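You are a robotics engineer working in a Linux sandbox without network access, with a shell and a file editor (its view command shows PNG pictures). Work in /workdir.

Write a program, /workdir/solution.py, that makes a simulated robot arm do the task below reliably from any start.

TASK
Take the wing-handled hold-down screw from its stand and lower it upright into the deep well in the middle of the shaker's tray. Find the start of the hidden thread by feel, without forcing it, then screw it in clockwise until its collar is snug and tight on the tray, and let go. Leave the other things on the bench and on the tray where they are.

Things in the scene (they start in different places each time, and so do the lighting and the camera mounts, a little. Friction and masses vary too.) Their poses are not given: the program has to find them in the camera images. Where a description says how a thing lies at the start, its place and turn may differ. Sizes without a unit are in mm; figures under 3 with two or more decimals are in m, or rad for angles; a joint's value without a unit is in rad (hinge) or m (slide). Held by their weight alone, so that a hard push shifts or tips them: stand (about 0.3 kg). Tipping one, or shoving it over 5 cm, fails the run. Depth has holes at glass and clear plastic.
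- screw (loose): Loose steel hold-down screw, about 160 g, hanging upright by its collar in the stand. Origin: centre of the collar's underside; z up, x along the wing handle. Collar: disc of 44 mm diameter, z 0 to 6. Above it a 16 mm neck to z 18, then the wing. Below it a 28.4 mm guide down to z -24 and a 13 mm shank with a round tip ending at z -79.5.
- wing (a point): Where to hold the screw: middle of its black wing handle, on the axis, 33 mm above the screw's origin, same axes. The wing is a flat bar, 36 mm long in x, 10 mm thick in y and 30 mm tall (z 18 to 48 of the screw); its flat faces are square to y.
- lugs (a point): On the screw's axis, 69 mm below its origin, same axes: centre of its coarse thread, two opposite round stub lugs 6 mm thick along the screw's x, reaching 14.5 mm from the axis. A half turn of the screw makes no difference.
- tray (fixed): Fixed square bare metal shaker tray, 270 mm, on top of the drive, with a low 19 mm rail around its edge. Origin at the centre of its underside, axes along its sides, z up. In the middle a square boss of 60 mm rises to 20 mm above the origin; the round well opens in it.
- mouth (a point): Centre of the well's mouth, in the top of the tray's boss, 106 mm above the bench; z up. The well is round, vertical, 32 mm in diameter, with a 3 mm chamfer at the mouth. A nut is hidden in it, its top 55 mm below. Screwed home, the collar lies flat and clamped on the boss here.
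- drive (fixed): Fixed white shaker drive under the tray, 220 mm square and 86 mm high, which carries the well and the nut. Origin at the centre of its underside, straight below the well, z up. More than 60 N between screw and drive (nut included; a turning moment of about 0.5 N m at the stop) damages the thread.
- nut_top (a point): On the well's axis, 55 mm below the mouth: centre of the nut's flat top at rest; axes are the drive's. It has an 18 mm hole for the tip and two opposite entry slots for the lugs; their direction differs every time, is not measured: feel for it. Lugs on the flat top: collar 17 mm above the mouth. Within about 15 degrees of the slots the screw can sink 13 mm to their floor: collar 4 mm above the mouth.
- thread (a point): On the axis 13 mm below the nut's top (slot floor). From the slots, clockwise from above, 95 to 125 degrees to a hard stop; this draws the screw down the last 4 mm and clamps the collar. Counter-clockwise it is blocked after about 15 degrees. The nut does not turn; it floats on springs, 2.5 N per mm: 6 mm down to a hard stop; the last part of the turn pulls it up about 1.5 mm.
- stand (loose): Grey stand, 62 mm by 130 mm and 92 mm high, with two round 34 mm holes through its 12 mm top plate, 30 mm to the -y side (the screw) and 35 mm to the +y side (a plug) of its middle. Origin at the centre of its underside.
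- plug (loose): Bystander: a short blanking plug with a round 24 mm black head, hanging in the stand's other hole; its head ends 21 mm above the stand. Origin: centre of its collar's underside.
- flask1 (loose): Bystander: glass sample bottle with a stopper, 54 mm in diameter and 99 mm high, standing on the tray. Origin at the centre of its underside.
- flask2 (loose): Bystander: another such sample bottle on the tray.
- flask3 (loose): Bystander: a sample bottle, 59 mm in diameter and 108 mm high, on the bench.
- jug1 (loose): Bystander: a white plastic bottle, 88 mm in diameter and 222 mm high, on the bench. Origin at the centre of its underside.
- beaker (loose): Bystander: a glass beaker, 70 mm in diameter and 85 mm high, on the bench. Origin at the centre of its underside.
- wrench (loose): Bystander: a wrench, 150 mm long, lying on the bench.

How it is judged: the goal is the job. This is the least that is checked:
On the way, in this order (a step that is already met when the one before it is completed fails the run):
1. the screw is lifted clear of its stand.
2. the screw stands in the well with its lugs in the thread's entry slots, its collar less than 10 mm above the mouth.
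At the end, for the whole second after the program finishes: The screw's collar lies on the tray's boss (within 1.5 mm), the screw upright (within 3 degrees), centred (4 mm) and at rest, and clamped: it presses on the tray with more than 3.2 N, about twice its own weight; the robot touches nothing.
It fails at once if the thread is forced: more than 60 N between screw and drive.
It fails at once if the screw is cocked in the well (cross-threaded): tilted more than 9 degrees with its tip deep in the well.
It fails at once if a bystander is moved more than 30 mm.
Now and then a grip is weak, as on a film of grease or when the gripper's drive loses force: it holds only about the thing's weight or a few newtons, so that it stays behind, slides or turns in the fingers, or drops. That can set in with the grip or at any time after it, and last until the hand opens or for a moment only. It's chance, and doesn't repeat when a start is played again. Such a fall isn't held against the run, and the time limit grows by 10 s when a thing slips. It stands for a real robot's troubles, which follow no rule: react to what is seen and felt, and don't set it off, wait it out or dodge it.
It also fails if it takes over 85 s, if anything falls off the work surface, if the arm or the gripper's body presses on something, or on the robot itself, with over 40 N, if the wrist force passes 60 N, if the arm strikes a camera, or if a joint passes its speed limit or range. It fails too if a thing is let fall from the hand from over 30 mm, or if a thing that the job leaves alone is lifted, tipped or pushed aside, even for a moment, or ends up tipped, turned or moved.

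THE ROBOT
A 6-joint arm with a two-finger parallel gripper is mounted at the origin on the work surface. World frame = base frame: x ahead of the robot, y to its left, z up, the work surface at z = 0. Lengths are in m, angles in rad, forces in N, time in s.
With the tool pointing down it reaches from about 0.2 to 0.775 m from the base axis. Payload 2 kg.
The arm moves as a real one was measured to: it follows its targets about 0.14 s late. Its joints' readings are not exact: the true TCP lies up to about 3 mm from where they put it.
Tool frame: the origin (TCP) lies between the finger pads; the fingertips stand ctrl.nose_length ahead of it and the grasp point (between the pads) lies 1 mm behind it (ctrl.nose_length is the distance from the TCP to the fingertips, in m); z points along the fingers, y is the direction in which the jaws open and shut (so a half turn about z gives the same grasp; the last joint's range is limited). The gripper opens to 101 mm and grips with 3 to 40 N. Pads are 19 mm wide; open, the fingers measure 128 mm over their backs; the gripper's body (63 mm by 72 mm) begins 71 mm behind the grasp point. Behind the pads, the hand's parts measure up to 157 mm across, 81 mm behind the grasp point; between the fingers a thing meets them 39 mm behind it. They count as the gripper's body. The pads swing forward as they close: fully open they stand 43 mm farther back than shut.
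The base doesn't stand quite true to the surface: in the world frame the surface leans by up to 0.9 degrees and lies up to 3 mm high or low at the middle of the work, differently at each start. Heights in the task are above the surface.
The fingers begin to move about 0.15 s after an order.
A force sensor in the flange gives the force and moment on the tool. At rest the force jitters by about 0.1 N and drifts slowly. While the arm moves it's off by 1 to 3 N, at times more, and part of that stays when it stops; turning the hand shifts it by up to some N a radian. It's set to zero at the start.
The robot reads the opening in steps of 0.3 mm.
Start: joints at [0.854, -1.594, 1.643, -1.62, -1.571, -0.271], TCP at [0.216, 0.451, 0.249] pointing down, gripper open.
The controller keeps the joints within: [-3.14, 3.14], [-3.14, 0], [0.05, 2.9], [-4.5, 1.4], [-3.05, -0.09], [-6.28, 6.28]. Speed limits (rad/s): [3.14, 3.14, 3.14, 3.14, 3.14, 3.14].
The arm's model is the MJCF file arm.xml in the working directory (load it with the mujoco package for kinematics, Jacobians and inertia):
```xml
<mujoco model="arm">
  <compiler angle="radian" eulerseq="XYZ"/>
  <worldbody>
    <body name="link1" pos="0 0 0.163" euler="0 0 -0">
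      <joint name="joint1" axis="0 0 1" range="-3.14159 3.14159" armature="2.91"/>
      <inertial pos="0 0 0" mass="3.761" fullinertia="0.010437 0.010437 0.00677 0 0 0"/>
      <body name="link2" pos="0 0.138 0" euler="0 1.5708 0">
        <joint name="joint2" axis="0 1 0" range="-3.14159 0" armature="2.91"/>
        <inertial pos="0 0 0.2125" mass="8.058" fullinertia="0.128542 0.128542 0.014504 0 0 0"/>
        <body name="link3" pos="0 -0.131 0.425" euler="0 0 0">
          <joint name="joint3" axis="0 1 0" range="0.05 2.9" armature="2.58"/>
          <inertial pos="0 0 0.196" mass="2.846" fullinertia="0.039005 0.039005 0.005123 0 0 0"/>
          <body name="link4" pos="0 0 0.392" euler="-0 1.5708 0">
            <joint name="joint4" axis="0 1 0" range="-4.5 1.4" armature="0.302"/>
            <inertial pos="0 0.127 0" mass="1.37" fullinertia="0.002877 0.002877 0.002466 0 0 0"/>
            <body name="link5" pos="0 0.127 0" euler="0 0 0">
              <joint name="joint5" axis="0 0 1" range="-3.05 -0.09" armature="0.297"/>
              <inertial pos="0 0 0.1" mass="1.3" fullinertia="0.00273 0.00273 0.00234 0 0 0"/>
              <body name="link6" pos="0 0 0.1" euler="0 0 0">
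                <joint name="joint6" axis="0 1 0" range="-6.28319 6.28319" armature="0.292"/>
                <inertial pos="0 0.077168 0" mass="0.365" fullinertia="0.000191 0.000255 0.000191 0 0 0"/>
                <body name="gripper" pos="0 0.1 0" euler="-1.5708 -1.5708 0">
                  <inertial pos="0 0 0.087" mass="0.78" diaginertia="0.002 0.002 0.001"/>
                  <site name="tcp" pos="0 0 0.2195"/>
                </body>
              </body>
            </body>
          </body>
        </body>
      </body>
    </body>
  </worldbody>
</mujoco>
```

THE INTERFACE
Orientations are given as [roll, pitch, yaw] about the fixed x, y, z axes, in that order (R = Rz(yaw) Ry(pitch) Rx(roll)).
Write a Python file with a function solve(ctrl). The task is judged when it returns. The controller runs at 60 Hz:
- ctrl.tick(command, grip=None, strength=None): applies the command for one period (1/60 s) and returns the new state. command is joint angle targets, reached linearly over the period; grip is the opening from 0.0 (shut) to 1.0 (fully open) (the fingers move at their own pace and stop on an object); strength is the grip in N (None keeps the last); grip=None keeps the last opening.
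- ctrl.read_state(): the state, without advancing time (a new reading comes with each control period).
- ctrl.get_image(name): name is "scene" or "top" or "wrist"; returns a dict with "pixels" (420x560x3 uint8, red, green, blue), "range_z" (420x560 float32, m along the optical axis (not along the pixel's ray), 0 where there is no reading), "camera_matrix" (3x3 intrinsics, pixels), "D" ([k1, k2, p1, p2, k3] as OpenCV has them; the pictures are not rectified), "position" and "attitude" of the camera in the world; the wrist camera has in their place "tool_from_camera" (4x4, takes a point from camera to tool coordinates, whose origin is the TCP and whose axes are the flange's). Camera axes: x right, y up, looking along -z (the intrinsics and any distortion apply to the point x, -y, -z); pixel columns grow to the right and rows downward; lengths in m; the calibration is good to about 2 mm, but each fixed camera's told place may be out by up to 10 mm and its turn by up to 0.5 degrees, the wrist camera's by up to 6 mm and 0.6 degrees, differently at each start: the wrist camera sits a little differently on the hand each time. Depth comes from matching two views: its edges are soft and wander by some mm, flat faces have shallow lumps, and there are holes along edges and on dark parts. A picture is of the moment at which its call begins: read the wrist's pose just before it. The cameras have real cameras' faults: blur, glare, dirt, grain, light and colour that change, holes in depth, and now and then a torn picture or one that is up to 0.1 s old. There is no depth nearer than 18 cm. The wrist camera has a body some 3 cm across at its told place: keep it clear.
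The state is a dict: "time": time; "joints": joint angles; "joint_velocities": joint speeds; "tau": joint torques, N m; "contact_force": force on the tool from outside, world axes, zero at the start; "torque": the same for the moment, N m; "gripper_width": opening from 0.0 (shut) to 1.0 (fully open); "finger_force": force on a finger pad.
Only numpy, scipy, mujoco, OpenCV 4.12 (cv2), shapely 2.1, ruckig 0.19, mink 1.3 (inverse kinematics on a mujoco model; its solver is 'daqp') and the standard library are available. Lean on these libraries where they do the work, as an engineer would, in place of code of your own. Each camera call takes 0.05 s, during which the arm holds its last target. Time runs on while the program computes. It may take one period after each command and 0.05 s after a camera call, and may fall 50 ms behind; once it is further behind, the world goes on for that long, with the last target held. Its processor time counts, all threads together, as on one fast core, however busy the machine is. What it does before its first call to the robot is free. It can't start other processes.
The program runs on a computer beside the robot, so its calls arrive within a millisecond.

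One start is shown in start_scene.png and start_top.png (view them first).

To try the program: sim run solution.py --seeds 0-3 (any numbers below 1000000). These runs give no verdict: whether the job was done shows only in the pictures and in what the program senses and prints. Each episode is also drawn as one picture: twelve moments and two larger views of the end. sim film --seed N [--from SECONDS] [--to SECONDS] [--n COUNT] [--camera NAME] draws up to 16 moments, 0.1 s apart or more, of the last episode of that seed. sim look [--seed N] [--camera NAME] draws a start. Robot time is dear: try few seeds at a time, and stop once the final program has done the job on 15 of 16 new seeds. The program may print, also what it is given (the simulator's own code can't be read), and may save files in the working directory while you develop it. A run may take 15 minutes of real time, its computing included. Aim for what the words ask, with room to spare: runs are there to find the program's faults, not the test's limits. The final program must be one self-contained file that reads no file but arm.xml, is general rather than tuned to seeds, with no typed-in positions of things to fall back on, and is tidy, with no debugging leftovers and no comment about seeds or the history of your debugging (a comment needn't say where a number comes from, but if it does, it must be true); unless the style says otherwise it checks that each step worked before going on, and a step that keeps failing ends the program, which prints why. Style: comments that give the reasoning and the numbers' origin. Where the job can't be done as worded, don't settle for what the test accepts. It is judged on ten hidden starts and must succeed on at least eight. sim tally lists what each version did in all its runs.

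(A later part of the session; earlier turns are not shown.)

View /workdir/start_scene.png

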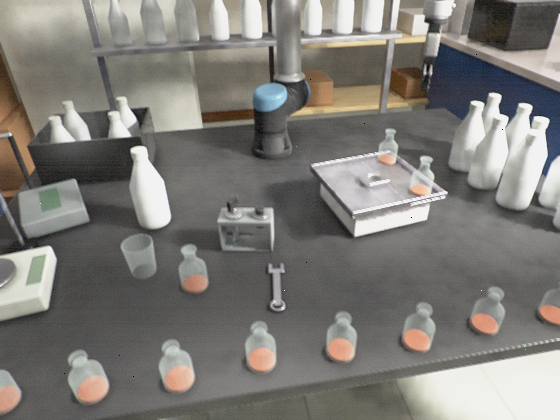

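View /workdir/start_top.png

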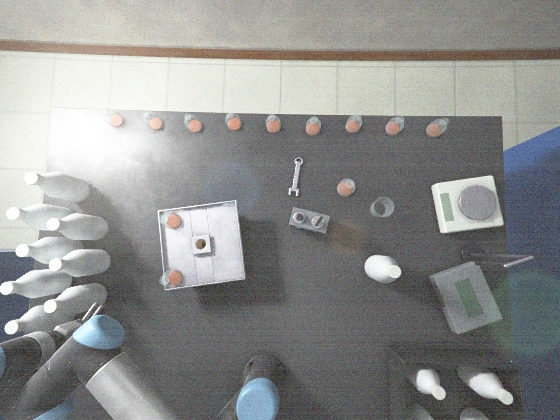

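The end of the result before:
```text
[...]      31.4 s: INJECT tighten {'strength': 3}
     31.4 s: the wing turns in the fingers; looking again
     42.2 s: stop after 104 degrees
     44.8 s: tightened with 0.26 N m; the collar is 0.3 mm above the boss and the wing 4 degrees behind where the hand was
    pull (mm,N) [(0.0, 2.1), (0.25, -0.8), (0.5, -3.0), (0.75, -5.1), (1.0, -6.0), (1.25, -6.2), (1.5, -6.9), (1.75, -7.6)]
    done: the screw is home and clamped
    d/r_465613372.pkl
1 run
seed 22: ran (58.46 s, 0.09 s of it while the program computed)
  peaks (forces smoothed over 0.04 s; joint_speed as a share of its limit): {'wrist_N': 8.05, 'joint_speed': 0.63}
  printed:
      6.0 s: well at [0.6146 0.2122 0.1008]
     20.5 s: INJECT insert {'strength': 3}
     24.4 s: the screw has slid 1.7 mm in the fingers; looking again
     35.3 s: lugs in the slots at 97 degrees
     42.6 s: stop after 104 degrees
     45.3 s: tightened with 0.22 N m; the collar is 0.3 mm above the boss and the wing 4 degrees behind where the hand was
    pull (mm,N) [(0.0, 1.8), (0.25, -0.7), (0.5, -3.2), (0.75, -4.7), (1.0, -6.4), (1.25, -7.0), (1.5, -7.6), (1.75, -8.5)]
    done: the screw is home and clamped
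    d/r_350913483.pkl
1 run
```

```bash
cd /workdir; awk 'length>104{print FILENAME": "FNR}' solution.py; sed -n 1,470p solution.py
```

```bash
cd /workdir; sed -n '471,$p' solution.py
```

```text
solution.py: 50
solution.py: 899
solution.py: 958
solution.py: 966
"""Take the hold-down screw from its stand and screw it into the shaker's well.

1. The top camera finds the tray and the stand and maps what stands on the bench.
2. The wrist camera measures the well and the screw, each from two opposite turns of the hand,
   so that the camera's mounting error cancels.
3. The screw is lowered on to the sprung nut and turned backwards under light pressure until the
   pressure gives way at the entry slots. It is sunk, then turned clockwise up to the stop.
4. The grip is watched throughout. A screw that has shifted in the fingers is stood in the well
   and gripped afresh; one that has fallen is looked for and picked up again.

Lengths are in m. Once the well is measured, poses are in the bench frame: the base frame,
levelled to the tray and with z = 0 on the bench, so the task's heights hold as given.
"""
from collections import deque
from itertools import product

import cv2
import mink
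import mujoco
import numpy as np
import ruckig
from scipy.optimize import least_squares
from scipy.spatial.transform import Rotation

DT = 1 / 60
UP = np.array([0.0, 0.0, 1.0])

# Sizes from the task's description. The screw's are counted from its collar's underside.
WING_MID, WING_TOP, TIP = 0.033, 0.048, -0.0795
WING_LENGTH, WING_THICKNESS = 0.036, 0.010
STAND_SIZE, STAND_TOP = (0.062, 0.130), 0.092
TRAY_SIDE, BOSS_SIDE, RAIL_TOP, MOUTH_Z = 0.270, 0.060, 0.105, 0.106
ON_NUT, ON_SLOT_FLOOR = 0.017, 0.004  # the collar's height above the mouth
FULL_OPENING = 0.101
TRAY_FLOOR = 0.092  # as the top camera measures it
TRAY_GLASS_TOP, BENCH_GLASS_TOP = TRAY_FLOOR + 0.099, 0.108

TRAVEL_Z = 0.27  # shut fingertips pass 34 mm over the tallest thing, the 222 mm bottle
VIEW_Z = 0.21  # the wing and the boss are then some 0.25 m from the lens; depth needs 0.18 m
GRIP_Z = 0.038  # TCP on the screw's axis: the fingertips end 6 mm above the neck, which is wider
GRIP_FORCE = 25.0  # about 15 times the screw's weight
FULL_FORCE = 40.0  # for a screw held on its side, whose weight twists it in the pads
PLAY = 0.016  # how much wider than what they take the jaws are opened
PRESS_HEIGHT = ON_NUT - 0.0035  # pushes the nut down by a little over half of its 6 mm travel
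STOP_TORQUE = 0.12  # friction and the arm's lag bring it to about 0.25; 0.5 N m harms the thread
WEAK_GRIP = 0.6  # of the ordered force; a sound grip reads 0.85 or more, a failing drive about 0.45

# Ways to take a fallen screw: (place on its axis, width there, roll about the axis, slant to it).
# The wing can be taken across its faces or its ends; the guide and the shank from any side.
WING_GRASPS = [(WING_MID + 0.002, (WING_THICKNESS, WING_LENGTH)[quarter % 2], quarter * np.pi / 2, slant)
               for quarter in range(4) for slant in np.radians([0, 30, 45, 55])]
BODY_GRASPS = [(station, span, roll, slant)
               for station, span in ((-0.013, 0.0284), (-0.037, 0.013))
               for roll in np.radians(range(0, 360, 15)) for slant in np.radians([90, 105, 120])]


class Failure(Exception):
    """The job cannot go on."""


class Retry(Exception):
    """A step went wrong and the hand may open: let go, look again and start from there."""


# ---------------------------------------------------------------------------------- geometry

def transform(rotation=np.eye(3), position=(0.0, 0.0, 0.0)):
    matrix = np.eye(4)
    matrix[:3, :3], matrix[:3, 3] = rotation, position
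    return matrix


def apply(matrix, points):
    return np.asarray(points) @ matrix[:3, :3].T + matrix[:3, 3]


def turn(*rotation_vector):
    return Rotation.from_rotvec(rotation_vector).as_matrix()


def tilt_towards(axis):
    """The rotation vector that takes UP to a unit vector by the shortest way."""
    normal = np.cross(UP, axis)
    sine = np.linalg.norm(normal)
    return normal * np.arctan2(sine, axis[2]) / max(sine, 1e-12)


def hand_pose(xy, z, yaw):
    """A hand pose is [x, y, z, tilt about x, tilt about y, yaw]; this one points straight down.

    Keeping the yaw apart lets it run past a half turn, and a straight line between two such
    poses never leans the hand further than its ends do.
    """
    return np.array([xy[0], xy[1], z, 0.0, 0.0, yaw])


def matrix_of(pose):
    return transform(turn(*pose[3:5], 0) @ turn(0, 0, pose[5]) @ turn(np.pi, 0, 0), pose[:3])


def pose_of(matrix):
    tilt = tilt_towards(-matrix[:3, 2])
    x_axis = turn(*-tilt) @ matrix[:3, 0]
    return np.array([*matrix[:3, 3], *tilt[:2], np.arctan2(x_axis[1], x_axis[0])])


def upright(pose, z):
    """The pose over or under this one with the hand pointing straight down."""
    return hand_pose(pose, z, pose[5])


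def backed_off(pose):
    """45 mm back along the fingers: their tips are then well clear of what they were to hold."""
    return np.r_[pose[:3] - 0.045 * matrix_of(pose)[:3, 2], pose[3:]]


def along(route):
    """Poses spread along the straight moves through a list of poses."""
    return np.vstack([np.linspace(start, end, 9)[1:] for start, end in zip(route, route[1:])])


def half_turn(angle):
    """The same direction of the wing (a half turn makes no difference), within +-90 degrees."""
    return (angle + np.pi / 2) % np.pi - np.pi / 2


def yaw_of(matrix):
    return np.arctan2(matrix[1, 0], matrix[0, 0])


def fit_plane(points, tolerances):
    """(a, b, c) of z = a x + b y + c, dropping outliers with ever tighter tolerances."""
    plane = np.array([0.0, 0.0, np.median(points[:, 2])])
    for tolerance in tolerances:
        near = points[abs(height_over(plane, points)) < tolerance]
        plane = np.linalg.lstsq(np.c_[near[:, :2], np.ones(len(near))], near[:, 2], rcond=None)[0]
    return plane


def height_over(plane, points):
    return points[..., 2] - points[..., :2] @ plane[:2] - plane[2]


def distance_xy(points, xy):
    return np.hypot(points[..., 0] - xy[0], points[..., 1] - xy[1])


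def rectangle(points):
    """Centre and (short, long) sides of the smallest rectangle round the points, from above."""
    centre, sides, _ = cv2.minAreaRect(points[:, :2].astype(np.float32))
    return np.array(centre), np.sort(sides)


def blobs(mask, least):
    """The mask's connected regions of at least that many pixels, largest first."""
    _, labels, stats, _ = cv2.connectedComponentsWithStats(mask.astype(np.uint8))
    areas = stats[:, cv2.CC_STAT_AREA]
    return [labels == k for k in np.argsort(-areas) if k > 0 and areas[k] >= least]


def despeckle(mask, size):
    return cv2.morphologyEx(mask.astype(np.uint8), cv2.MORPH_OPEN, np.ones((size, size))) > 0


# ------------------------------------------------------------------------- the screw's shape

def screw_distance(points):
    """Signed distance from the screw's surface, for points in the screw's frame."""
    x, y, z = points.T
    radius = np.hypot(x, y)

    def solid(*excess):
        excess = np.array(excess)
        return np.linalg.norm(np.maximum(excess, 0), axis=0) + np.minimum(excess.max(axis=0), 0)

    def cylinder(diameter, low, high):
        return solid(radius - diameter / 2, np.maximum(low - z, z - high))

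    wing = solid(abs(x) - WING_LENGTH / 2, abs(y) - WING_THICKNESS / 2, abs(z - WING_MID) - 0.015)
    lugs = solid(np.hypot(y, z + 0.069) - 0.003, abs(x) - 0.0145)
    return np.min([wing, lugs, cylinder(0.016, 0.006, 0.018), cylinder(0.044, 0.0, 0.006),
                   cylinder(0.0284, -0.024, 0.0), cylinder(0.013, TIP, -0.024)], axis=0)


def fit_screw(points, guesses, free):
    """The screw's pose that best explains the points, or None if none explains most of them.

    `free` picks what may change from a guess, out of x, y, z and the turns about those axes
    (taken through the wing's middle).
    """
    if len(points) < 100:
        return None
    points = points[::len(points) // 400 + 1]

    def moved(values, guess):
        change = np.zeros(6)
        change[list(free)] = values
        rotation = turn(*change[3:] / 0.05)  # as arcs at 50 mm, to be of a size with the shifts
        pivot = apply(guess, WING_MID * UP)
        return transform(rotation, pivot + change[:3] - rotation @ pivot) @ guess

    def misfit(values, guess):  # in mm: the robust loss then discounts points over 1 mm off
        pose = moved(values, guess)
        return 1000 * screw_distance((points - pose[:3, 3]) @ pose[:3, :3])

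    fits = [(least_squares(misfit, np.zeros(len(free)), args=(guess,), loss="cauchy",
                           x_scale=0.005, ftol=1e-3, max_nfev=25), guess) for guess in guesses]
    best, guess = min(fits, key=lambda fit: fit[0].cost)
    return moved(best.x, guess) if np.mean(abs(best.fun) < 2.0) > 0.7 else None


# --------------------------------------------------------------------------------------- arm

class Arm:
    """Cartesian motion, the gripper and the force sensor."""

    def __init__(self, ctrl):
        self.ctrl = ctrl
        self.state = ctrl.read_state()
        self.model = mujoco.MjModel.from_xml_path("arm.xml")
        self.commanded = mink.Configuration(self.model, np.array(self.state["joints"]))
        self.scratch = mink.Configuration(self.model)
        self.task = mink.FrameTask("tcp", "site", position_cost=1.0, orientation_cost=1.0)
        self.base_from_bench = np.eye(4)
        self.pose = pose_of(self.tool())
        self.readings = deque([np.zeros(6)], maxlen=12)
        self.zero = np.zeros(6)
        self.held_width = None  # the jaws' opening on the screw, while it is held

    def tool(self):
        """The tool's pose by the joints' readings."""
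        self.scratch.update(np.array(self.state["joints"]))
        in_base = self.scratch.get_transform_frame_to_world("tcp", "site").as_matrix()
        return np.linalg.inv(self.base_from_bench) @ in_base

    def set_bench_frame(self, base_from_bench):
        """Change from the base frame to the bench frame without moving the hand."""
        pose = pose_of(np.linalg.inv(base_from_bench) @ matrix_of(self.pose))
        pose[5] = self.pose[5] + half_turn(pose[5] - self.pose[5])
        self.pose, self.base_from_bench = pose, base_from_bench

    def solve_ik(self, configuration, pose, iterations):
        self.task.set_target(mink.SE3.from_matrix(self.base_from_bench @ matrix_of(pose)))
        for _ in range(iterations):
            change = mink.solve_ik(configuration, [self.task], 1.0, "daqp", 1e-6, limits=[])
            configuration.integrate_inplace(change, 1.0)
        return configuration.q

    def can_follow(self, route):
        """Whether straight moves through these poses keep 0.3 rad inside all the joints' ranges.

        That also keeps the elbow away from full stretch, where the joints would race.
        """
        self.scratch.update(self.commanded.q)
        low, high = self.model.jnt_range.T
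        for pose in along([self.pose, *route]):
            joints = self.solve_ik(self.scratch, pose, 2)
            if (np.any(joints < low + 0.3) or np.any(joints > high - 0.3)
                    or np.linalg.norm(self.task.compute_error(self.scratch)) > 0.01):
                return False
        return True

    def step(self, change=0.0, **gripper):
        """Change the commanded pose, let one period pass and see that the screw is still held."""
        self.pose = self.pose + change
        before = self.commanded.q
        joints = self.solve_ik(self.commanded, self.pose, 2)
        if np.abs(joints - before).max() > 2.9 * DT:  # the limit is 3.14 rad/s
            raise Failure("a move leads out of the arm's reach")
        self.state = self.ctrl.tick(joints, **gripper)
        self.readings.append(np.r_[self.state["contact_force"], self.state["torque"]])
        if self.held_width is not None and self.width < self.held_width - 0.004:
            self.held_width = None
            raise Retry("the screw has left the fingers")

    def jog(self, x=0.0, y=0.0, z=0.0, yaw=0.0):
        """One period at the given speeds."""
        self.step(np.array([x, y, z, 0.0, 0.0, yaw]) * DT)

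    def wait(self, seconds=0.35):
        """Hold still; by default for as long as the arm, 0.14 s late, takes to come to rest."""
        for _ in range(round(seconds / DT)):
            self.step()

    def move(self, pose, pace=1.0, force_limit=None):
        """A smooth straight move. With a force limit it backs out if it meets something."""
        request = ruckig.InputParameter(6)
        request.current_position, request.target_position = list(self.pose), list(pose)
        speeds = np.array([0.4, 0.4, 0.3, 0.9, 0.9, 2.0])  # the joints' limit is 3.14 rad/s
        if distance_xy(self.pose, pose) > 0.02 or np.any(abs(self.pose - pose)[3:5] > 0.1):
            speeds[5] = 1.5  # the last joint must also undo the turning of the others
        request.max_velocity = list(speeds * pace)
        request.max_acceleration = list(2.5 * speeds * pace)
        request.max_jerk = list(15 * speeds * pace)
        request.synchronization = ruckig.Synchronization.Phase
        trajectory = ruckig.Trajectory(6)
        ruckig.Ruckig(6).calculate(request, trajectory)
        for time in np.arange(DT, trajectory.duration + DT, DT):
            self.step(np.array(trajectory.at_time(min(time, trajectory.duration))[0]) - self.pose)
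            if force_limit and np.linalg.norm(self.wrench[:3]) > force_limit:
                self.move(request.current_position)
                raise Retry("the hand met something on its way")

    def follow(self, route, pace=1.0):
        for pose in route:
            self.move(pose, pace)

    def rise(self, z):
        """Go up and point straight down; a leaning hand first draws back the way it came in."""
        if self.pose[2] < z and np.linalg.norm(self.pose[3:5]) > 0.1:
            self.move(backed_off(self.pose), pace=0.7)
        self.move(upright(self.pose, max(z, self.pose[2])))

    def move_to_height(self, z, pace=1.0):
        self.move([*self.pose[:2], z, *self.pose[3:]], pace)

    def travel(self, pose):
        """Go to a pose by way of a height at which the hand clears everything."""
        if distance_xy(self.pose, pose) > 0.02:
            if self.pose[2] < TRAVEL_Z - 0.03:
                self.rise(TRAVEL_Z)
            self.move(upright(pose, TRAVEL_Z))
        self.move(pose)

    @property
    def width(self):
        return self.state["gripper_width"] * FULL_OPENING

    def order_opening(self, width, strength=GRIP_FORCE):
        self.step(grip=width / FULL_OPENING, strength=strength)

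    def await_fingers(self):
        """Wait out the fingers' 0.15 s delay, then until they stand still."""
        self.wait(0.2)
        for _ in range(20):
            before = self.width
            self.wait(0.1)
            if abs(self.width - before) < 0.0004:  # one step of the reading is 0.3 mm
                break

    @property
    def wrench(self):
        """Force and moment since the last tare, averaged over five periods against the noise."""
        return np.mean(list(self.readings)[-5:], axis=0) - self.zero

    def tare(self):
        """Zero the sensor at rest: its offset changes with every move and turn."""
        self.wait(0.45)
        self.zero = np.mean(self.readings, axis=0)


# ----------------------------------------------------------------------------------- cameras

def pixel_rays(image):
    """For each pixel, the point on its ray at unit depth, in the camera's axes."""
    rows, columns = image["range_z"].shape
    pixels = np.dstack(np.meshgrid(np.arange(columns), np.arange(rows))).astype(np.float32)
    flat = cv2.undistortPoints(pixels.reshape(-1, 1, 2), np.array(image["camera_matrix"]),
                               np.array(image["D"])).reshape(rows, columns, 2)
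    return np.dstack([flat[..., 0], -flat[..., 1], -np.ones((rows, columns))])


class TopCamera:
    """The overview, good to a centimetre or two. Its points' z is the height above the bench."""

    CELL, REACH = 0.004, 1.0  # of the height map, which covers +-REACH round the base

    def __init__(self, ctrl):
        self.ctrl = ctrl
        image = ctrl.get_image("top")
        self.origin = np.array(image["position"])
        self.rays = pixel_rays(image) @ Rotation.from_euler("xyz", image["attitude"]).as_matrix().T
        self.first_depth = self.depth()
        points = self.origin + self.rays * self.first_depth[..., None]
        reach = distance_xy(points, (0, 0))
        self.in_reach = (self.first_depth > 0) & (reach > 0.18) & (reach < 0.85)
        on_bench = points[self.in_reach & (abs(points[..., 2]) < 0.04)]
        self.bench = fit_plane(on_bench[::20], (0.03, 0.01, 0.005))
        self.shift = np.zeros(2)  # takes this camera's x, y to the wrist camera's
        self.height_map = None
        self.grown_maps = {}

    def depth(self):
        """The median of three pictures, which removes speckle and a torn picture."""
        return np.median([self.ctrl.get_image("top")["range_z"] for _ in range(3)], axis=0)

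    def points(self, depth):
        points = self.origin + self.rays * depth[..., None]
        return np.dstack([points[..., :2] + self.shift, height_over(self.bench, points)])

    def find_tray_and_screw(self):
        """The tray and the stand are told from the rest by their outlines and level tops."""
        points = self.points(self.first_depth)
        raised = self.in_reach & (points[..., 2] > 0.075) & (points[..., 2] < 0.16)
        found = {}
        # Soft edges may join things that stand close; ever coarser despeckling parts them again.
        for blob in (blob for size in (1, 5, 9) for blob in blobs(despeckle(raised, size), 300)):
            part = points[blob]
            level = part[abs(part[:, 2] - STAND_TOP) < 0.012]  # the tray's floor is as high
            if len(level) < 0.6 * len(part):
                continue
            centre, sides = rectangle(level)
            wing = part[part[:, 2] > STAND_TOP + 0.028]  # the plug's head ends at 21 mm
            if np.all(abs(sides - TRAY_SIDE) < 0.03):
                found.setdefault("tray", centre)
            elif np.all(abs(sides - STAND_SIZE) < 0.018) and len(wing) >= 3:
                found.setdefault("screw", np.median(wing[:, :2], axis=0))
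        return found.get("tray"), found.get("screw")

    def build_height_map(self, tray, shift):
        """Map how high things stand. Glass gives no depth, so large holes count as bottles."""
        self.shift = shift
        points = self.points(cv2.medianBlur(self.first_depth.astype(np.float32), 3))
        solid = points[self.in_reach & (points[..., 2] < 0.24)]  # anything higher is the arm
        glass = despeckle(self.first_depth == 0, 6)
        at_tray, at_bench = (self.points((z - self.origin[2]) / self.rays[..., 2])[glass]
                             for z in (TRAY_FLOOR + 0.04, 0.05))
        from_well = distance_xy(at_tray, tray)
        on_tray = (from_well < TRAY_SIDE / np.sqrt(2)) & (from_well > BOSS_SIDE / 2)
        at_tray[:, 2], at_bench[:, 2] = TRAY_GLASS_TOP, BENCH_GLASS_TOP
        points = np.vstack([solid, at_tray[on_tray], at_bench[~on_tray]])
        self.height_map = np.zeros((round(2 * self.REACH / self.CELL),) * 2, np.float32)
        np.maximum.at(self.height_map, self.cells(points), points[:, 2])
        # The tray's rail is too thin to show from here, so everything of the tray's height gets one.
        raised = cv2.morphologyEx((self.height_map > 0.08).astype(np.uint8), cv2.MORPH_CLOSE,
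                                  np.ones((3, 3)))
        rail = (raised > 0) & (cv2.erode(raised, np.ones((5, 5))) == 0)
        self.height_map[rail] = np.maximum(self.height_map[rail], RAIL_TOP)

    def cells(self, points):
        index = ((points[:, :2] + self.REACH) / self.CELL).astype(int)
        return tuple(np.clip(index, 0, len(self.height_map) - 1).T)

    def heights(self, points, radius):
        """The highest thing that stood within a radius of each point at the start."""
        if radius not in self.grown_maps:
            size = 2 * round(radius / self.CELL) + 1
            disc = cv2.getStructuringElement(cv2.MORPH_ELLIPSE, (size, size))
            self.grown_maps[radius] = cv2.dilate(self.height_map, disc)
        return self.grown_maps[radius][self.cells(points)]

    def open_place(self, near):
        """The nearest spot, well within reach, with 0.13 m of bare bench all round it."""
        spots = np.array([(r * np.cos(a), r * np.sin(a)) for r in np.arange(0.40, 0.58, 0.02)
                          for a in np.arange(-1.0, 1.0, 0.04)])
        # Smoothed, the map's noise stays under 4.5 mm, while the flat wrench still shows.
        bare = (cv2.medianBlur(self.height_map, 5) < 0.0045).astype(np.uint8)
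        room = cv2.distanceTransform(bare, cv2.DIST_L2, 5)[self.cells(spots)] * self.CELL
        return spots[np.argmax(np.minimum(room, 0.13) - 0.02 * distance_xy(spots, near))]

    def newcomers(self):
        """The middles of things that have appeared since the start, largest first."""
        depth = self.depth()
        points = self.points(depth)
        nearer = self.in_reach & (depth > 0) & (self.first_depth - depth > 0.010)
        return [points[blob].mean(axis=0)
                for blob in blobs(despeckle(nearer & (points[..., 2] < 0.17), 3), 30)]


class WristCamera:
    """The close view. The arm must be at rest, as a picture may be 0.1 s old."""

    def __init__(self, arm):
        self.arm = arm
        image = arm.ctrl.get_image("wrist")
        self.rays = pixel_rays(image)
        self.tool_from_camera = np.array(image["tool_from_camera"])

    def look(self, sharp=True):
        """An image of points in the tool's frame, NaN where there is no reading.
```

```text

        `sharp` also drops the points smeared across depth edges, which lie on no surface.
        """
        depth = self.arm.ctrl.get_image("wrist")["range_z"]
        valid = depth > 0
        if sharp:
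            window = np.ones((3, 3))
            spread = cv2.dilate(depth, window) - cv2.erode(np.where(valid, depth, 9), window)
            valid &= spread < 0.025 * depth  # nine times a pixel's width
        return apply(self.tool_from_camera, self.rays * np.where(valid, depth, np.nan)[..., None])

    def scene(self, sharp=True):
        return apply(self.arm.tool(), self.look(sharp))

    def correct(self, true_from_seen):
        self.tool_from_camera = true_from_seen @ self.tool_from_camera

    def calibrate_height(self):
        """Find the camera's error along the fingers from where it sees the shut fingertips.

        No turn of the hand about its axis shows this part of the error.
        """
        seen = []
        for _ in range(3):
            points = self.look()
            x, y, z = np.moveaxis(points, -1, 0)
            fingers = z[(abs(x) < 0.02) & (abs(y) < 0.015) & (abs(z - 0.012) < 0.018)]
            if len(fingers) > 60:
                seen.append(np.percentile(fingers, 95))
        if seen:
            # The depth's soft edge and the percentile make the fingers look 4.7 mm short, give or
            # take 1 mm (measured by touching the boss with them).
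            error = np.median(seen) + 0.0047 - self.arm.ctrl.nose_length
            self.correct(transform(position=-error * UP))


def measure_boss(points, near):
    """The middle of the boss's top and the tray's normal, or None if the view is not good."""
    radius = distance_xy(points, near)
    floor = points[(radius > 0.06) & (radius < 0.11) & (abs(points[..., 2] - TRAY_FLOOR) < 0.025)]
    if len(floor) < 2000:
        return None
    plane = fit_plane(floor[::10], (0.005, 0.002, 0.001))
    rise = height_over(plane, points) - (MOUTH_Z - TRAY_FLOOR)
    top = points[despeckle((radius < 0.07) & (abs(rise) < 0.004), 3)]
    if len(top) < 1000:
        return None
    centre, sides = rectangle(top)
    if np.any(abs(sides - BOSS_SIDE - 0.001) > 0.003):  # the soft edges add about 1 mm
        return None
    z = centre @ plane[:2] + plane[2] + np.median(height_over(plane, top))
    normal = np.array([-plane[0], -plane[1], 1.0])
    return np.array([*centre, z]), normal / np.linalg.norm(normal)


def measure_upright_screw(points, near, seat_z):
    """The pose of a screw standing in the stand or the well, or None if there is none."""
    points = points[distance_xy(points, near) < 0.05]
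    # The wing's top is the most crowded level among those it can be at, from seated to on the nut.
    levels = seat_z + WING_TOP + np.arange(-0.004, ON_NUT + 0.004, 0.001)
    top = max((points[abs(points[:, 2] - level) < 0.002] for level in levels), key=len)
    if len(top) < 150:
        return None
    centre = np.median(top, axis=0)
    top = top[distance_xy(top, centre) < 0.024]
    along = np.linalg.eigh(np.cov(top[:, :2].T))[1][:, 1]
    guess = transform(turn(0, 0, np.arctan2(along[1], along[0])), centre - WING_TOP * UP)
    own = (distance_xy(points, centre) < 0.028) & (points[:, 2] > guess[2, 3] + 0.003)
    # The yaw stays as the top's outline gives it: the fit has no hold on it when looking end on.
    return fit_screw(points[own], [guess], free=range(5))


def measure_fallen_screw(points):
    """The pose of a screw lying anyhow, from points that are mostly its own."""
    if len(points) < 100:
        return None
    centre = np.median(points, axis=0)
    along = np.linalg.eigh(np.cov(points.T))[1][:, 2]
    guesses = []
    for axis, roll in product((along, -along), np.arange(4) * np.pi / 4):
        # The points lie on the upper side, about a centimetre above the axis.
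        guesses.append(transform(turn(*tilt_towards(axis)) @ turn(0, 0, roll), centre - 0.01 * UP))
    screw = fit_screw(points, guesses, free=range(6))
    if screw is None:
        return None
    # The collar's two faces are easily mixed up, so try again from its thickness either way.
    guesses = [screw @ transform(position=shift * UP) for shift in (-0.006, 0.0, 0.006)]
    return fit_screw(points, guesses, free=range(6))


def first_good(measure, tries=3):
    """Repeat a measurement, as a picture may be spoilt; None if it never comes out."""
    for _ in range(tries):
        result = measure()
        if result is not None:
            return result
    return None


# --------------------------------------------------------------------------------------- job

class Job:
    def __init__(self, ctrl):
        self.arm = Arm(ctrl)
        self.wrist = WristCamera(self.arm)
        self.top = TopCamera(ctrl)
        self.parked = self.arm.pose.copy()  # here the arm is out of the top camera's way
        self.well = self.stand = None  # x, y of the mouth and of the screw's hole
        self.hold = None  # the screw's pose in the tool's frame
        self.slot_yaw = None  # the wing's direction when the lugs went down the slots

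    def run(self):
        self.survey()
        last_seen = self.stand
        for _ in range(6):
            try:
                self.take_hold_in_well(last_seen)
                if self.slot_yaw is None:
                    self.find_slots()
                self.tighten()
                self.release_and_check()
                return
            except Retry as reason:
                self.say(f"{reason}; looking again")
                last_seen = self.arm.pose[:2]
                self.let_go()
                self.withdraw()
        raise Failure("the job went wrong six times")

    def say(self, text):
        print(f"{self.arm.state['time']:5.1f} s: {text}")

    # ------------------------------------------------------------------------------ looking

    def survey(self):
        """Find the stand and the well, calibrate the wrist camera and set the bench frame."""
        arm = self.arm
        tray, screw = self.top.find_tray_and_screw()
        if tray is None or screw is None:
            self.top = TopCamera(arm.ctrl)
            tray, screw = self.top.find_tray_and_screw()
        if tray is None or screw is None:
            raise Failure("the top camera does not show both the tray and the screw in its stand")

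        arm.order_opening(0.0)
        arm.move(hand_pose(tray, TRAVEL_Z, 0.0))
        self.wrist.calibrate_height()
        arm.order_opening(FULL_OPENING)
        arm.wait(0.3)

        views = self.opposite_views(tray, 0.0, lambda: measure_boss(self.wrist.scene(False), tray))
        if views is None:
            raise Failure("the wrist camera cannot make out the tray's boss")
        mouth, normal = np.mean(views, axis=0)
        # The mean is free of the mounting error, so the last view's departure from it is that error.
        seen_mouth, seen_normal = views[1]
        rotation = turn(*np.cross(seen_normal, normal))
        fix, tool = transform(rotation, mouth - rotation @ seen_mouth), arm.tool()
        self.wrist.correct(np.linalg.inv(tool) @ fix @ tool)

        level = turn(*tilt_towards(normal / np.linalg.norm(normal)))
        arm.set_bench_frame(transform(level, mouth - level @ [*mouth[:2], MOUTH_Z]))
        self.well = mouth[:2]
        self.stand = screw + self.well - tray
        self.top.build_height_map(self.well, self.well - tray)
        self.say(f"well at {np.round(mouth, 4)}")

    def opposite_views(self, xy, yaw, measure):
        """A measurement from two turns of the hand, half a turn apart.

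        Glare depends on the direction of view, so a spoilt pair is tried again at right angles.
        """
        for start in (yaw, np.pi / 2):
            views = []
            for view_yaw in (start, start - np.pi if start > 0 else start + np.pi):
                self.arm.travel(hand_pose(xy, VIEW_Z, view_yaw))
                self.arm.wait()
                views.append(first_good(measure))
                if views[-1] is None:
                    break
            else:
                return views
        return None

    def screw_in_stand(self):
        views = self.opposite_views(
            self.stand, np.pi,
            lambda: measure_upright_screw(self.wrist.scene(), self.stand, STAND_TOP))
        if views is None:
            return None
        # It hangs square to the bench, which is better known than the fits' small tilts.
        wing = np.mean([apply(view, WING_MID * UP) for view in views], axis=0)
        yaw = yaw_of(views[0]) + half_turn(yaw_of(views[1]) - yaw_of(views[0])) / 2
        return transform(turn(0, 0, half_turn(yaw)), wing - WING_MID * UP)

    def screw_in_well(self):
        """One view does here, as the well keeps the screw on its axis."""
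        for yaw in (self.arm.pose[5], self.arm.pose[5] - np.copysign(np.pi / 2, self.arm.pose[5])):
            self.arm.travel(hand_pose(self.well, VIEW_Z + 0.01, yaw))
            self.arm.wait()
            seen = first_good(lambda: measure_upright_screw(self.wrist.scene(), self.well, MOUTH_Z))
            if seen is not None:
                return transform(turn(0, 0, half_turn(yaw_of(seen))), (*self.well, seen[2, 3]))
        return None

    def fallen_screw(self):
        """Compare the top view with the first one, and take a close look at whatever is new."""
        self.arm.travel(self.parked)
        self.arm.wait()
        for place in self.top.newcomers()[:3]:
            screw = self.screw_lying_at(place)
            if screw is not None:
                return screw
        raise Failure("the screw is not in its stand or in the well, and cannot be found")

    def screw_lying_at(self, place):
        def measure():
            points = self.wrist.scene()
            new = (distance_xy(points, place) < 0.09) & (abs(points[..., 2] - place[2]) < 0.045)
            new[new] = points[new, 2] > self.top.heights(points[new], 0.008) + 0.004
            # Grown a little, so that the gaps along its depth edges do not split the screw up.
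            parts = blobs(cv2.dilate(despeckle(new, 3).astype(np.uint8), np.ones((9, 9))), 300)
            return measure_fallen_screw(points[parts[0] & new]) if parts else None

        def obstruction(yaw):  # the camera sits out along the tool's x axis
            way = place[:2] + np.outer(np.linspace(0.01, 0.06, 6), (np.cos(yaw), np.sin(yaw)))
            return round(self.top.heights(way, 0.03).mean() / 0.01)

        for yaw in sorted((0.0, np.pi / 2, -np.pi / 2, np.pi), key=obstruction)[:3]:
            self.arm.travel(hand_pose(place, TRAVEL_Z, yaw))
            self.arm.wait()
            screw = first_good(measure, tries=2)
            if screw is not None:
                return screw
        return None

    def screw_in_hand(self, free):
        """The screw's pose in the tool's frame, seen past the fingers."""
        def measure():
            points = self.wrist.look()
            points = points[np.linalg.norm(points, axis=-1) < 0.15]
            world = apply(self.arm.tool(), points)
            x, y, z = points.T
            finger = (abs(x) < 0.014) & (abs(y) > self.arm.width / 2 - 0.001) & (z < 0.018)
            own = (abs(y) < 0.025) & ~finger & (world[:, 2] > MOUTH_Z + 0.003)
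            # Between flat pads it can only slide, or swing about the line through them.
            guesses = [transform(position=slide * UP) @ self.hold
                       for slide in np.arange(-0.006, 0.02, 0.006)]
            return fit_screw(points[own], guesses, free)

        return first_good(measure)

    # ----------------------------------------------------------------- fetching the screw

    def take_hold_in_well(self, last_seen):
        """From wherever the screw is, get it into the well, held squarely by its wing."""
        if distance_xy(last_seen, self.well) < 0.03 and self.grip_in_well():
            return
        if not (distance_xy(last_seen, self.stand) < 0.03 and self.grip_in_stand()):
            screw = self.fallen_screw()
            if distance_xy(screw[:3, 3], self.well) < 0.01 and self.grip_in_well():
                return
            self.grip_fallen(screw)
        self.slot_yaw = None
        self.carry()
        self.insert()

    def grip_in_well(self):
        screw = self.screw_in_well()
        if screw is not None:
            if screw[2, 3] - MOUTH_Z > (ON_NUT + ON_SLOT_FLOOR) / 2:
                self.slot_yaw = None
            self.grip_upright(screw)
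        return screw is not None

    def grip_in_stand(self):
        screw = self.screw_in_stand()
        if screw is not None:
            self.grip_upright(screw)
        return screw is not None

    def grip_upright(self, screw):
        pose = hand_pose(screw[:2, 3], screw[2, 3] + GRIP_Z, yaw_of(screw))
        self.grip(screw, pose, WING_THICKNESS, GRIP_FORCE)

    def grip_fallen(self, screw):
        """Get a fallen screw by its wing, first moving it into the open if that is hemmed in."""
        self.say(f"the screw lies at {np.round(screw[:3, 3], 3)}")
        grasp = self.free_grasp(screw, WING_GRASPS)
        if grasp is None:
            screw = self.move_into_the_open(screw)
            grasp = self.free_grasp(screw, WING_GRASPS)
        if grasp is None:
            raise Failure("the fallen screw's wing cannot be reached")
        self.grip(screw, *grasp, FULL_FORCE)

    def move_into_the_open(self, screw):
        """Take the screw by its body and lay it on free bench, where its wing can be reached."""
        arm = self.arm
        grasp = self.free_grasp(screw, BODY_GRASPS)
        if grasp is None:
            raise Failure("the screw lies where the hand cannot get at it without touching things")
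        self.grip(screw, *grasp, FULL_FORCE)
        place = self.top.open_place(screw[:2, 3])
        arm.rise(TRAVEL_Z)
        # Best across the arm's reach: a hand leaning that way neither folds nor stretches the arm.
        for heading in np.arctan2(place[1], place[0]) + np.radians([90, -90, 45, -45, 135, -135]):
            # Lying on its collar's rim (radius 22 mm) and its tip, the wing end is 12 degrees up.
            axis = turn(0, 0, heading) @ turn(0, np.radians(78), 0) @ UP
            swung = turn(0, 0, heading - np.arctan2(screw[1, 2], screw[0, 2])) @ screw[:3, :3]
            laid = transform(turn(*np.cross(swung[:, 2], axis)) @ swung, (*place, 0.022))
            pose = pose_of(laid @ np.linalg.inv(self.hold))
            # It will roll until its lugs lie level.
            settled = transform(turn(0, 0, heading) @ turn(0, np.radians(78), 0)
                                @ turn(0, 0, np.pi / 2), laid[:3, 3])
            route = [upright(pose, TRAVEL_Z), pose + [0, 0, 0.010, 0, 0, 0]]
            if arm.can_follow(route) and self.free_grasp(settled, WING_GRASPS):
                break
        else:
            raise Failure("there is no free place to lay the screw down")
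        arm.follow(route)
        arm.tare()
        while arm.pose[2] > pose[2] and arm.wrench[2] < 4.0:
            arm.jog(z=-0.015)
        self.let_go()
        self.withdraw()
        screw = self.screw_lying_at(np.r_[place, 0.025])
        if screw is None:
            raise Retry("the screw is not where it was laid down")
        return screw

    def free_grasp(self, screw, grasps):
        """The hand's pose and opening for the best grasp that there is room for, if any."""
        options = []
        for (station, span, roll, slant), flip in product(grasps, (0, np.pi)):
            rotation = turn(0, 0, roll) @ turn(0, slant, 0) @ turn(np.pi, 0, 0) @ turn(0, 0, flip)
            # The fingertips reach only 7 mm past the axis, to keep them off the bench.
            pose = pose_of(screw @ transform(rotation, station * UP - 0.007 * rotation[:, 2]))
            lean = np.linalg.norm(pose[3:5])
            # By the wing, the turn to upright is best shared between picking up and putting in.
            cost = max(lean, slant) if station > 0 else lean - 10 * station
            if lean < np.radians(50):
                options.append((cost + 0.01 * abs(pose[5]), pose, span))
        for _, pose, span in sorted(options, key=lambda option: option[0]):
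            route = [upright(backed_off(pose), TRAVEL_Z), backed_off(pose), pose]
            if self.is_clear(route, span + PLAY) and self.arm.can_follow(route):
                return pose, span
        return None

    def is_clear(self, route, opening, extra=np.empty((0, 3))):
        """Whether the hand's outline, and any extra points, pass over all that was mapped."""
        side = opening / 2
        # Half sizes in x and y along the tool: fingers, knuckles, body, wrist.
        z = np.arange(-0.33, 0.011, 0.01)
        stations = [-0.33, -0.22, -0.21, -0.12, -0.08, -0.06, -0.02, 0.01]
        half_x = np.interp(z, stations, [0.06, 0.06, 0.04, 0.036, 0.036, 0.02, 0.012, 0.01])
        half_y = np.interp(z, stations, [0.06, 0.06, 0.04, 0.04, side + 0.035, side + 0.033,
                                         side + 0.016, side + 0.008])
        outline = [np.c_[i * half_x, j * half_y, z] for i, j in product((-1, 0, 1), repeat=2)]
        camera = self.wrist.tool_from_camera[:3, 3] + np.array(list(product((-0.025, 0.025), repeat=3)))
        outline = np.vstack([*outline, camera, extra])
        points = np.vstack([apply(matrix_of(pose), outline) for pose in along(route)])
        return np.all(points[:, 2] > self.top.heights(points, 0.008))

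    def grip(self, screw, pose, span, strength):
        """Come in along the fingers, close on the wing and check what was caught."""
        arm = self.arm
        self.hold = np.linalg.inv(matrix_of(pose)) @ screw
        arm.order_opening(span + PLAY)
        arm.follow([upright(backed_off(pose), arm.pose[2]), backed_off(pose)])
        arm.tare()
        arm.move(pose, pace=0.15, force_limit=8.0)
        arm.tare()
        arm.order_opening(0.0, strength)
        arm.await_fingers()
        if abs(arm.width - span + 0.0007) > 0.002:  # the pads give by about 0.7 mm
            raise Retry(f"the jaws closed to {1000 * arm.width:.1f} mm, not on the wing")
        if arm.state["finger_force"] < WEAK_GRIP * strength:
            raise Retry("the grip is weak")
        arm.held_width = arm.width

    def let_go(self):
        """Open just enough to free the wing."""
        arm = self.arm
        arm.held_width = None
        arm.order_opening(np.clip(arm.width + PLAY, 0.03, FULL_OPENING))
        arm.await_fingers()

    def withdraw(self):
        """Rise clear to where the wrist camera can look."""
        arm = self.arm
        arm.rise(VIEW_Z + 0.01)
        arm.order_opening(FULL_OPENING)  # out of the camera's view
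        arm.await_fingers()

    def pose_at_well(self, height):
        """The hand's pose that holds the screw upright on the well's axis at a collar height.

        The screw keeps its present turn about the vertical.
        """
        rotation = (matrix_of(self.arm.pose) @ self.hold)[:3, :3]
        upright = turn(*-tilt_towards(rotation[:, 2])) @ rotation
        return pose_of(transform(upright, (*self.well, MOUTH_Z + height)) @ np.linalg.inv(self.hold))

    def carry(self):
        """Lift the screw straight up and bring it over the well."""
        arm = self.arm
        way = np.linspace(arm.pose[:2], self.well, 100)
        if self.held_squarely():
            # 25 mm under the tip: enough even if the wing has slid to the very end of the pads.
            tip_z = max(self.top.heights(way[20:], 0.04).max(), STAND_TOP + 0.021) + 0.025
            height = tip_z - TIP - MOUTH_Z
            arm.move_to_height(MOUTH_Z + height + GRIP_Z, pace=0.6)
            arm.move(self.pose_at_well(height), pace=0.7)
            return
        # Held aslant, the screw is swung upright on the way; any turn about its own axis will do.
        arm.rise(TRAVEL_Z)
        options = []
        for spin, swing_z in product(np.arange(12) * np.pi / 6, TRAVEL_Z + np.array([0, 0.04, 0.08])):
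            screw = transform(turn(0, 0, spin), (*self.well, MOUTH_Z + ON_NUT))
            tool = screw @ np.linalg.inv(self.hold)
            # Fingers that point away from the base keep the arm in its usual posture.
            options.append((swing_z - tool[:2, 2] @ self.well, swing_z, pose_of(tool)))
        # Lower than the tip and wider than the collar, by a margin.
        sweep = apply(self.hold, list(product((-0.025, 0.025), (-0.025, 0.025), (0, TIP - 0.015))))
        for _, swing_z, inside in sorted(options, key=lambda option: option[0]):
            over = inside + [0, 0, 0.025 - TIP - ON_NUT, 0, 0, 0]
            route = [upright(arm.pose, swing_z), np.r_[over[:2], swing_z, over[3:]], over]
            if (self.is_clear(route, arm.width, sweep) and self.is_clear([over, inside], arm.width + PLAY)
                    and arm.can_follow([*route, inside])):
                arm.follow(route, pace=0.9)
                return
        raise Failure("there is no free way to bring the screw over the well")

    def held_squarely(self):
        """Whether the screw is on the tool's axis, so that the last joint alone can turn it."""
        wing, tip = apply(self.hold, [WING_MID * UP, TIP * UP])
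        return max(np.hypot(*wing[:2]), np.hypot(*tip[:2]), abs(self.hold[2, 3] - GRIP_Z)) < 0.001

    # ------------------------------------------------------------------------- in the well

    @property
    def height(self):
        """The collar's commanded height above the mouth."""
        return (matrix_of(self.arm.pose) @ self.hold)[2, 3] - MOUTH_Z

    def insert(self):
        """See how the screw sits in the fingers now, and lower it to just above the nut."""
        arm = self.arm
        for _ in range(3):
            arm.wait()
            seen = self.screw_in_hand(free=(0, 2, 4))
            if seen is None:
                self.say("the screw cannot be made out in the hand; going down by feel")
            else:
                self.update_hold(seen)
                arm.move(self.pose_at_well(-TIP), pace=0.4)
            arm.tare()
            if self.lower(ON_NUT + 0.002, speed=0.03, force=5.0):
                break
            self.say(f"blocked {1000 * self.height:.0f} mm above home")
            arm.move(self.pose_at_well(0.025 - TIP), pace=0.4)
        else:
            raise Failure("the screw does not go down the well")
        if not self.held_squarely():
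            self.lower(ON_NUT - 0.001, speed=0.01, force=3.0)
            arm.wait()
            raise Retry("the screw is stood in the well to be gripped squarely")
        arm.tare()

    def update_hold(self, seen):
        """Believe the camera if it differs by more than its own error, for which the well has room."""
        collar, tip = apply(seen, [0 * UP, TIP * UP]) - apply(self.hold, [0 * UP, TIP * UP])
        if abs(collar[2]) > 0.0012 or max(abs(collar[0]), abs(tip[0])) > 0.002:
            self.say(f"the screw's tip has shifted by {np.round(1000 * tip, 1)} mm in the hand")
            self.hold = seen

    def lower(self, height, speed, force):
        """Go down to a collar height; False if pushed back with that force on the way.

        The hand yields to side forces beyond the 2.5 N that the sensor may be off by while moving.
        """
        while self.height > height + 1e-6:
            wrench = self.arm.wrench
            if wrench[2] > force:
                return False
            side = wrench[:2] - np.clip(wrench[:2], -2.5, 2.5)
            self.arm.jog(*np.clip(0.001 * side, -0.005, 0.005), -min(speed, (self.height - height) / DT))
        return True

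    def check_hold(self):
        """At rest in the well: the collar's height is only known if the wing has not slid."""
        self.check_jaws()
        seen = self.screw_in_hand(free=(0, 2))
        if seen is not None and abs(seen[2, 3] - self.hold[2, 3]) > 0.0015:
            raise Retry(f"the screw has slid {1000 * (seen[2, 3] - self.hold[2, 3]):.1f} mm in the fingers")

    def check_jaws(self):
        arm = self.arm
        if arm.width > arm.held_width + 0.001:  # a twist of 3 degrees between 19 mm pads
            raise Retry("the wing turns in the fingers")
        if arm.state["finger_force"] < WEAK_GRIP * GRIP_FORCE:
            raise Retry("the grip has gone weak")
        if np.linalg.norm(arm.wrench[:3]) > 25.0:
            raise Retry("the screw binds in the well")

    def find_slots(self):
        """Press lightly on the nut and turn counter-clockwise, which cannot start the thread."""
        arm = self.arm
        last_yaw = arm.pose[5] + np.radians(200)  # the slots come round every 180 degrees
        while arm.pose[5] < last_yaw:
            if self.height > PRESS_HEIGHT - 0.001:
                self.lower(PRESS_HEIGHT, speed=0.01, force=9.0)
                arm.wait()
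                self.check_hold()
                if arm.wrench[2] > 3.0:
                    self.turn_until_it_gives(last_yaw)
            # 1.5 mm past the slots' floor gives about 4 N: that much is not an obstacle.
            sunk = self.lower(ON_SLOT_FLOOR - 0.0015, speed=0.012, force=7.0)
            arm.wait()
            self.check_hold()
            if sunk or self.height < ON_SLOT_FLOOR:
                self.slot_yaw = arm.pose[5]
                self.say(f"lugs in the slots at {np.degrees(self.slot_yaw):.0f} degrees")
                return
            # The lugs caught on a slot's edge: back up and turn on a little.
            arm.move_to_height(arm.pose[2] + PRESS_HEIGHT - self.height, pace=0.2)
            arm.move(arm.pose + [0, 0, 0, 0, 0, np.radians(10)], pace=0.3)
        raise Retry("no slots were felt in half a turn")

    def turn_until_it_gives(self, last_yaw):
        """Turn until the nut springs up round the lugs.

        At 35 degrees a second the arm's lag carries it some 7 degrees into the 30 degree slots.
        The force is compared with that of the last 1.5 s, since turning shifts the sensor's zero.
        """
        arm = self.arm
        pressure = arm.wrench[2]
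        recent = deque([arm.wrench] * 90, maxlen=90)
        while arm.pose[5] < last_yaw:
            arm.jog(yaw=0.6)
            self.check_jaws()
            recent.append(arm.wrench)
            change = arm.wrench - np.median(recent, axis=0)
            if change[2] < -0.6 * max(pressure, 5.0) or change[5] < -0.2:
                break
        arm.wait(0.25)

    def tighten(self):
        """Turn clockwise, following the thread down, until the moment rises at the stop."""
        arm = self.arm
        # The wing shows the turn since the slots only up to a half turn; it is at most 140 degrees.
        turned = half_turn(self.slot_yaw - arm.pose[5] - np.radians(65)) + np.radians(65)
        free_moment = 0.0 if turned > 0.3 else arm.wrench[5]
        while turned < np.radians(155):
            # The stop comes 95 degrees after the slots' middle, so 80 at the earliest. It stiffens
            # by about 0.05 N m a degree, so it has to be met slowly.
            speed = 0.4 if turned < np.radians(70) else 0.15
            # The hand presses with about 3 N, and creeps for the last part before the hard boss.
            fastest = 0.002 if self.height > 0.001 else 0.0004
            climb = np.clip(0.0005 * (arm.wrench[2] - 3.0), -fastest, 0.003)
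            arm.jog(z=max(climb, 0.0) if self.height < -0.001 else climb, yaw=-speed)
            turned += speed * DT
            self.check_jaws()
            # The free-running moment may creep up by 0.25 N m a radian, a little more than the
            # sensor's zero was seen to.
            free_moment = min(arm.wrench[5], free_moment + 0.25 * speed * DT)
            if arm.wrench[5] - free_moment > STOP_TORQUE:
                arm.wait()
                if arm.wrench[5] - free_moment > STOP_TORQUE:
                    break
        else:
            raise Retry("the screw turns without coming to a stop")
        self.say(f"stop after {np.degrees(turned):.0f} degrees")
        if turned < np.radians(70):
            arm.move(arm.pose + [0, 0, 0, 0, 0, np.radians(8)], pace=0.3)
            raise Retry("the screw jammed before the end of the thread")

    def release_and_check(self):
        """Let go, and check that the screw had been wound up and stays down on the boss."""
        arm = self.arm
        yaw, wound = arm.pose[5], arm.wrench[5]
        self.let_go()
        moment = wound - arm.wrench[5]  # at one pose, so free of the sensor's shifting zero
        self.withdraw()
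        screw = self.screw_in_well()
        if screw is None:
            raise Retry("the screw cannot be seen in the well")
        gap, back = screw[2, 3] - MOUTH_Z, np.degrees(half_turn(yaw_of(screw) - yaw))
        self.say(f"tightened with {moment:.2f} N m; the collar is {1000 * gap:.1f} mm above the boss "
                 f"and the wing {back:.0f} degrees behind where the hand was")
        if moment < 0.12 or gap > 0.0012 or back > 12:
            raise Retry("the screw is not tight")


def solve(ctrl):
    try:
        Job(ctrl).run()
        print("done: the screw is home and clamped")
    except Failure as reason:
        print(f"stopped: {reason}")
```

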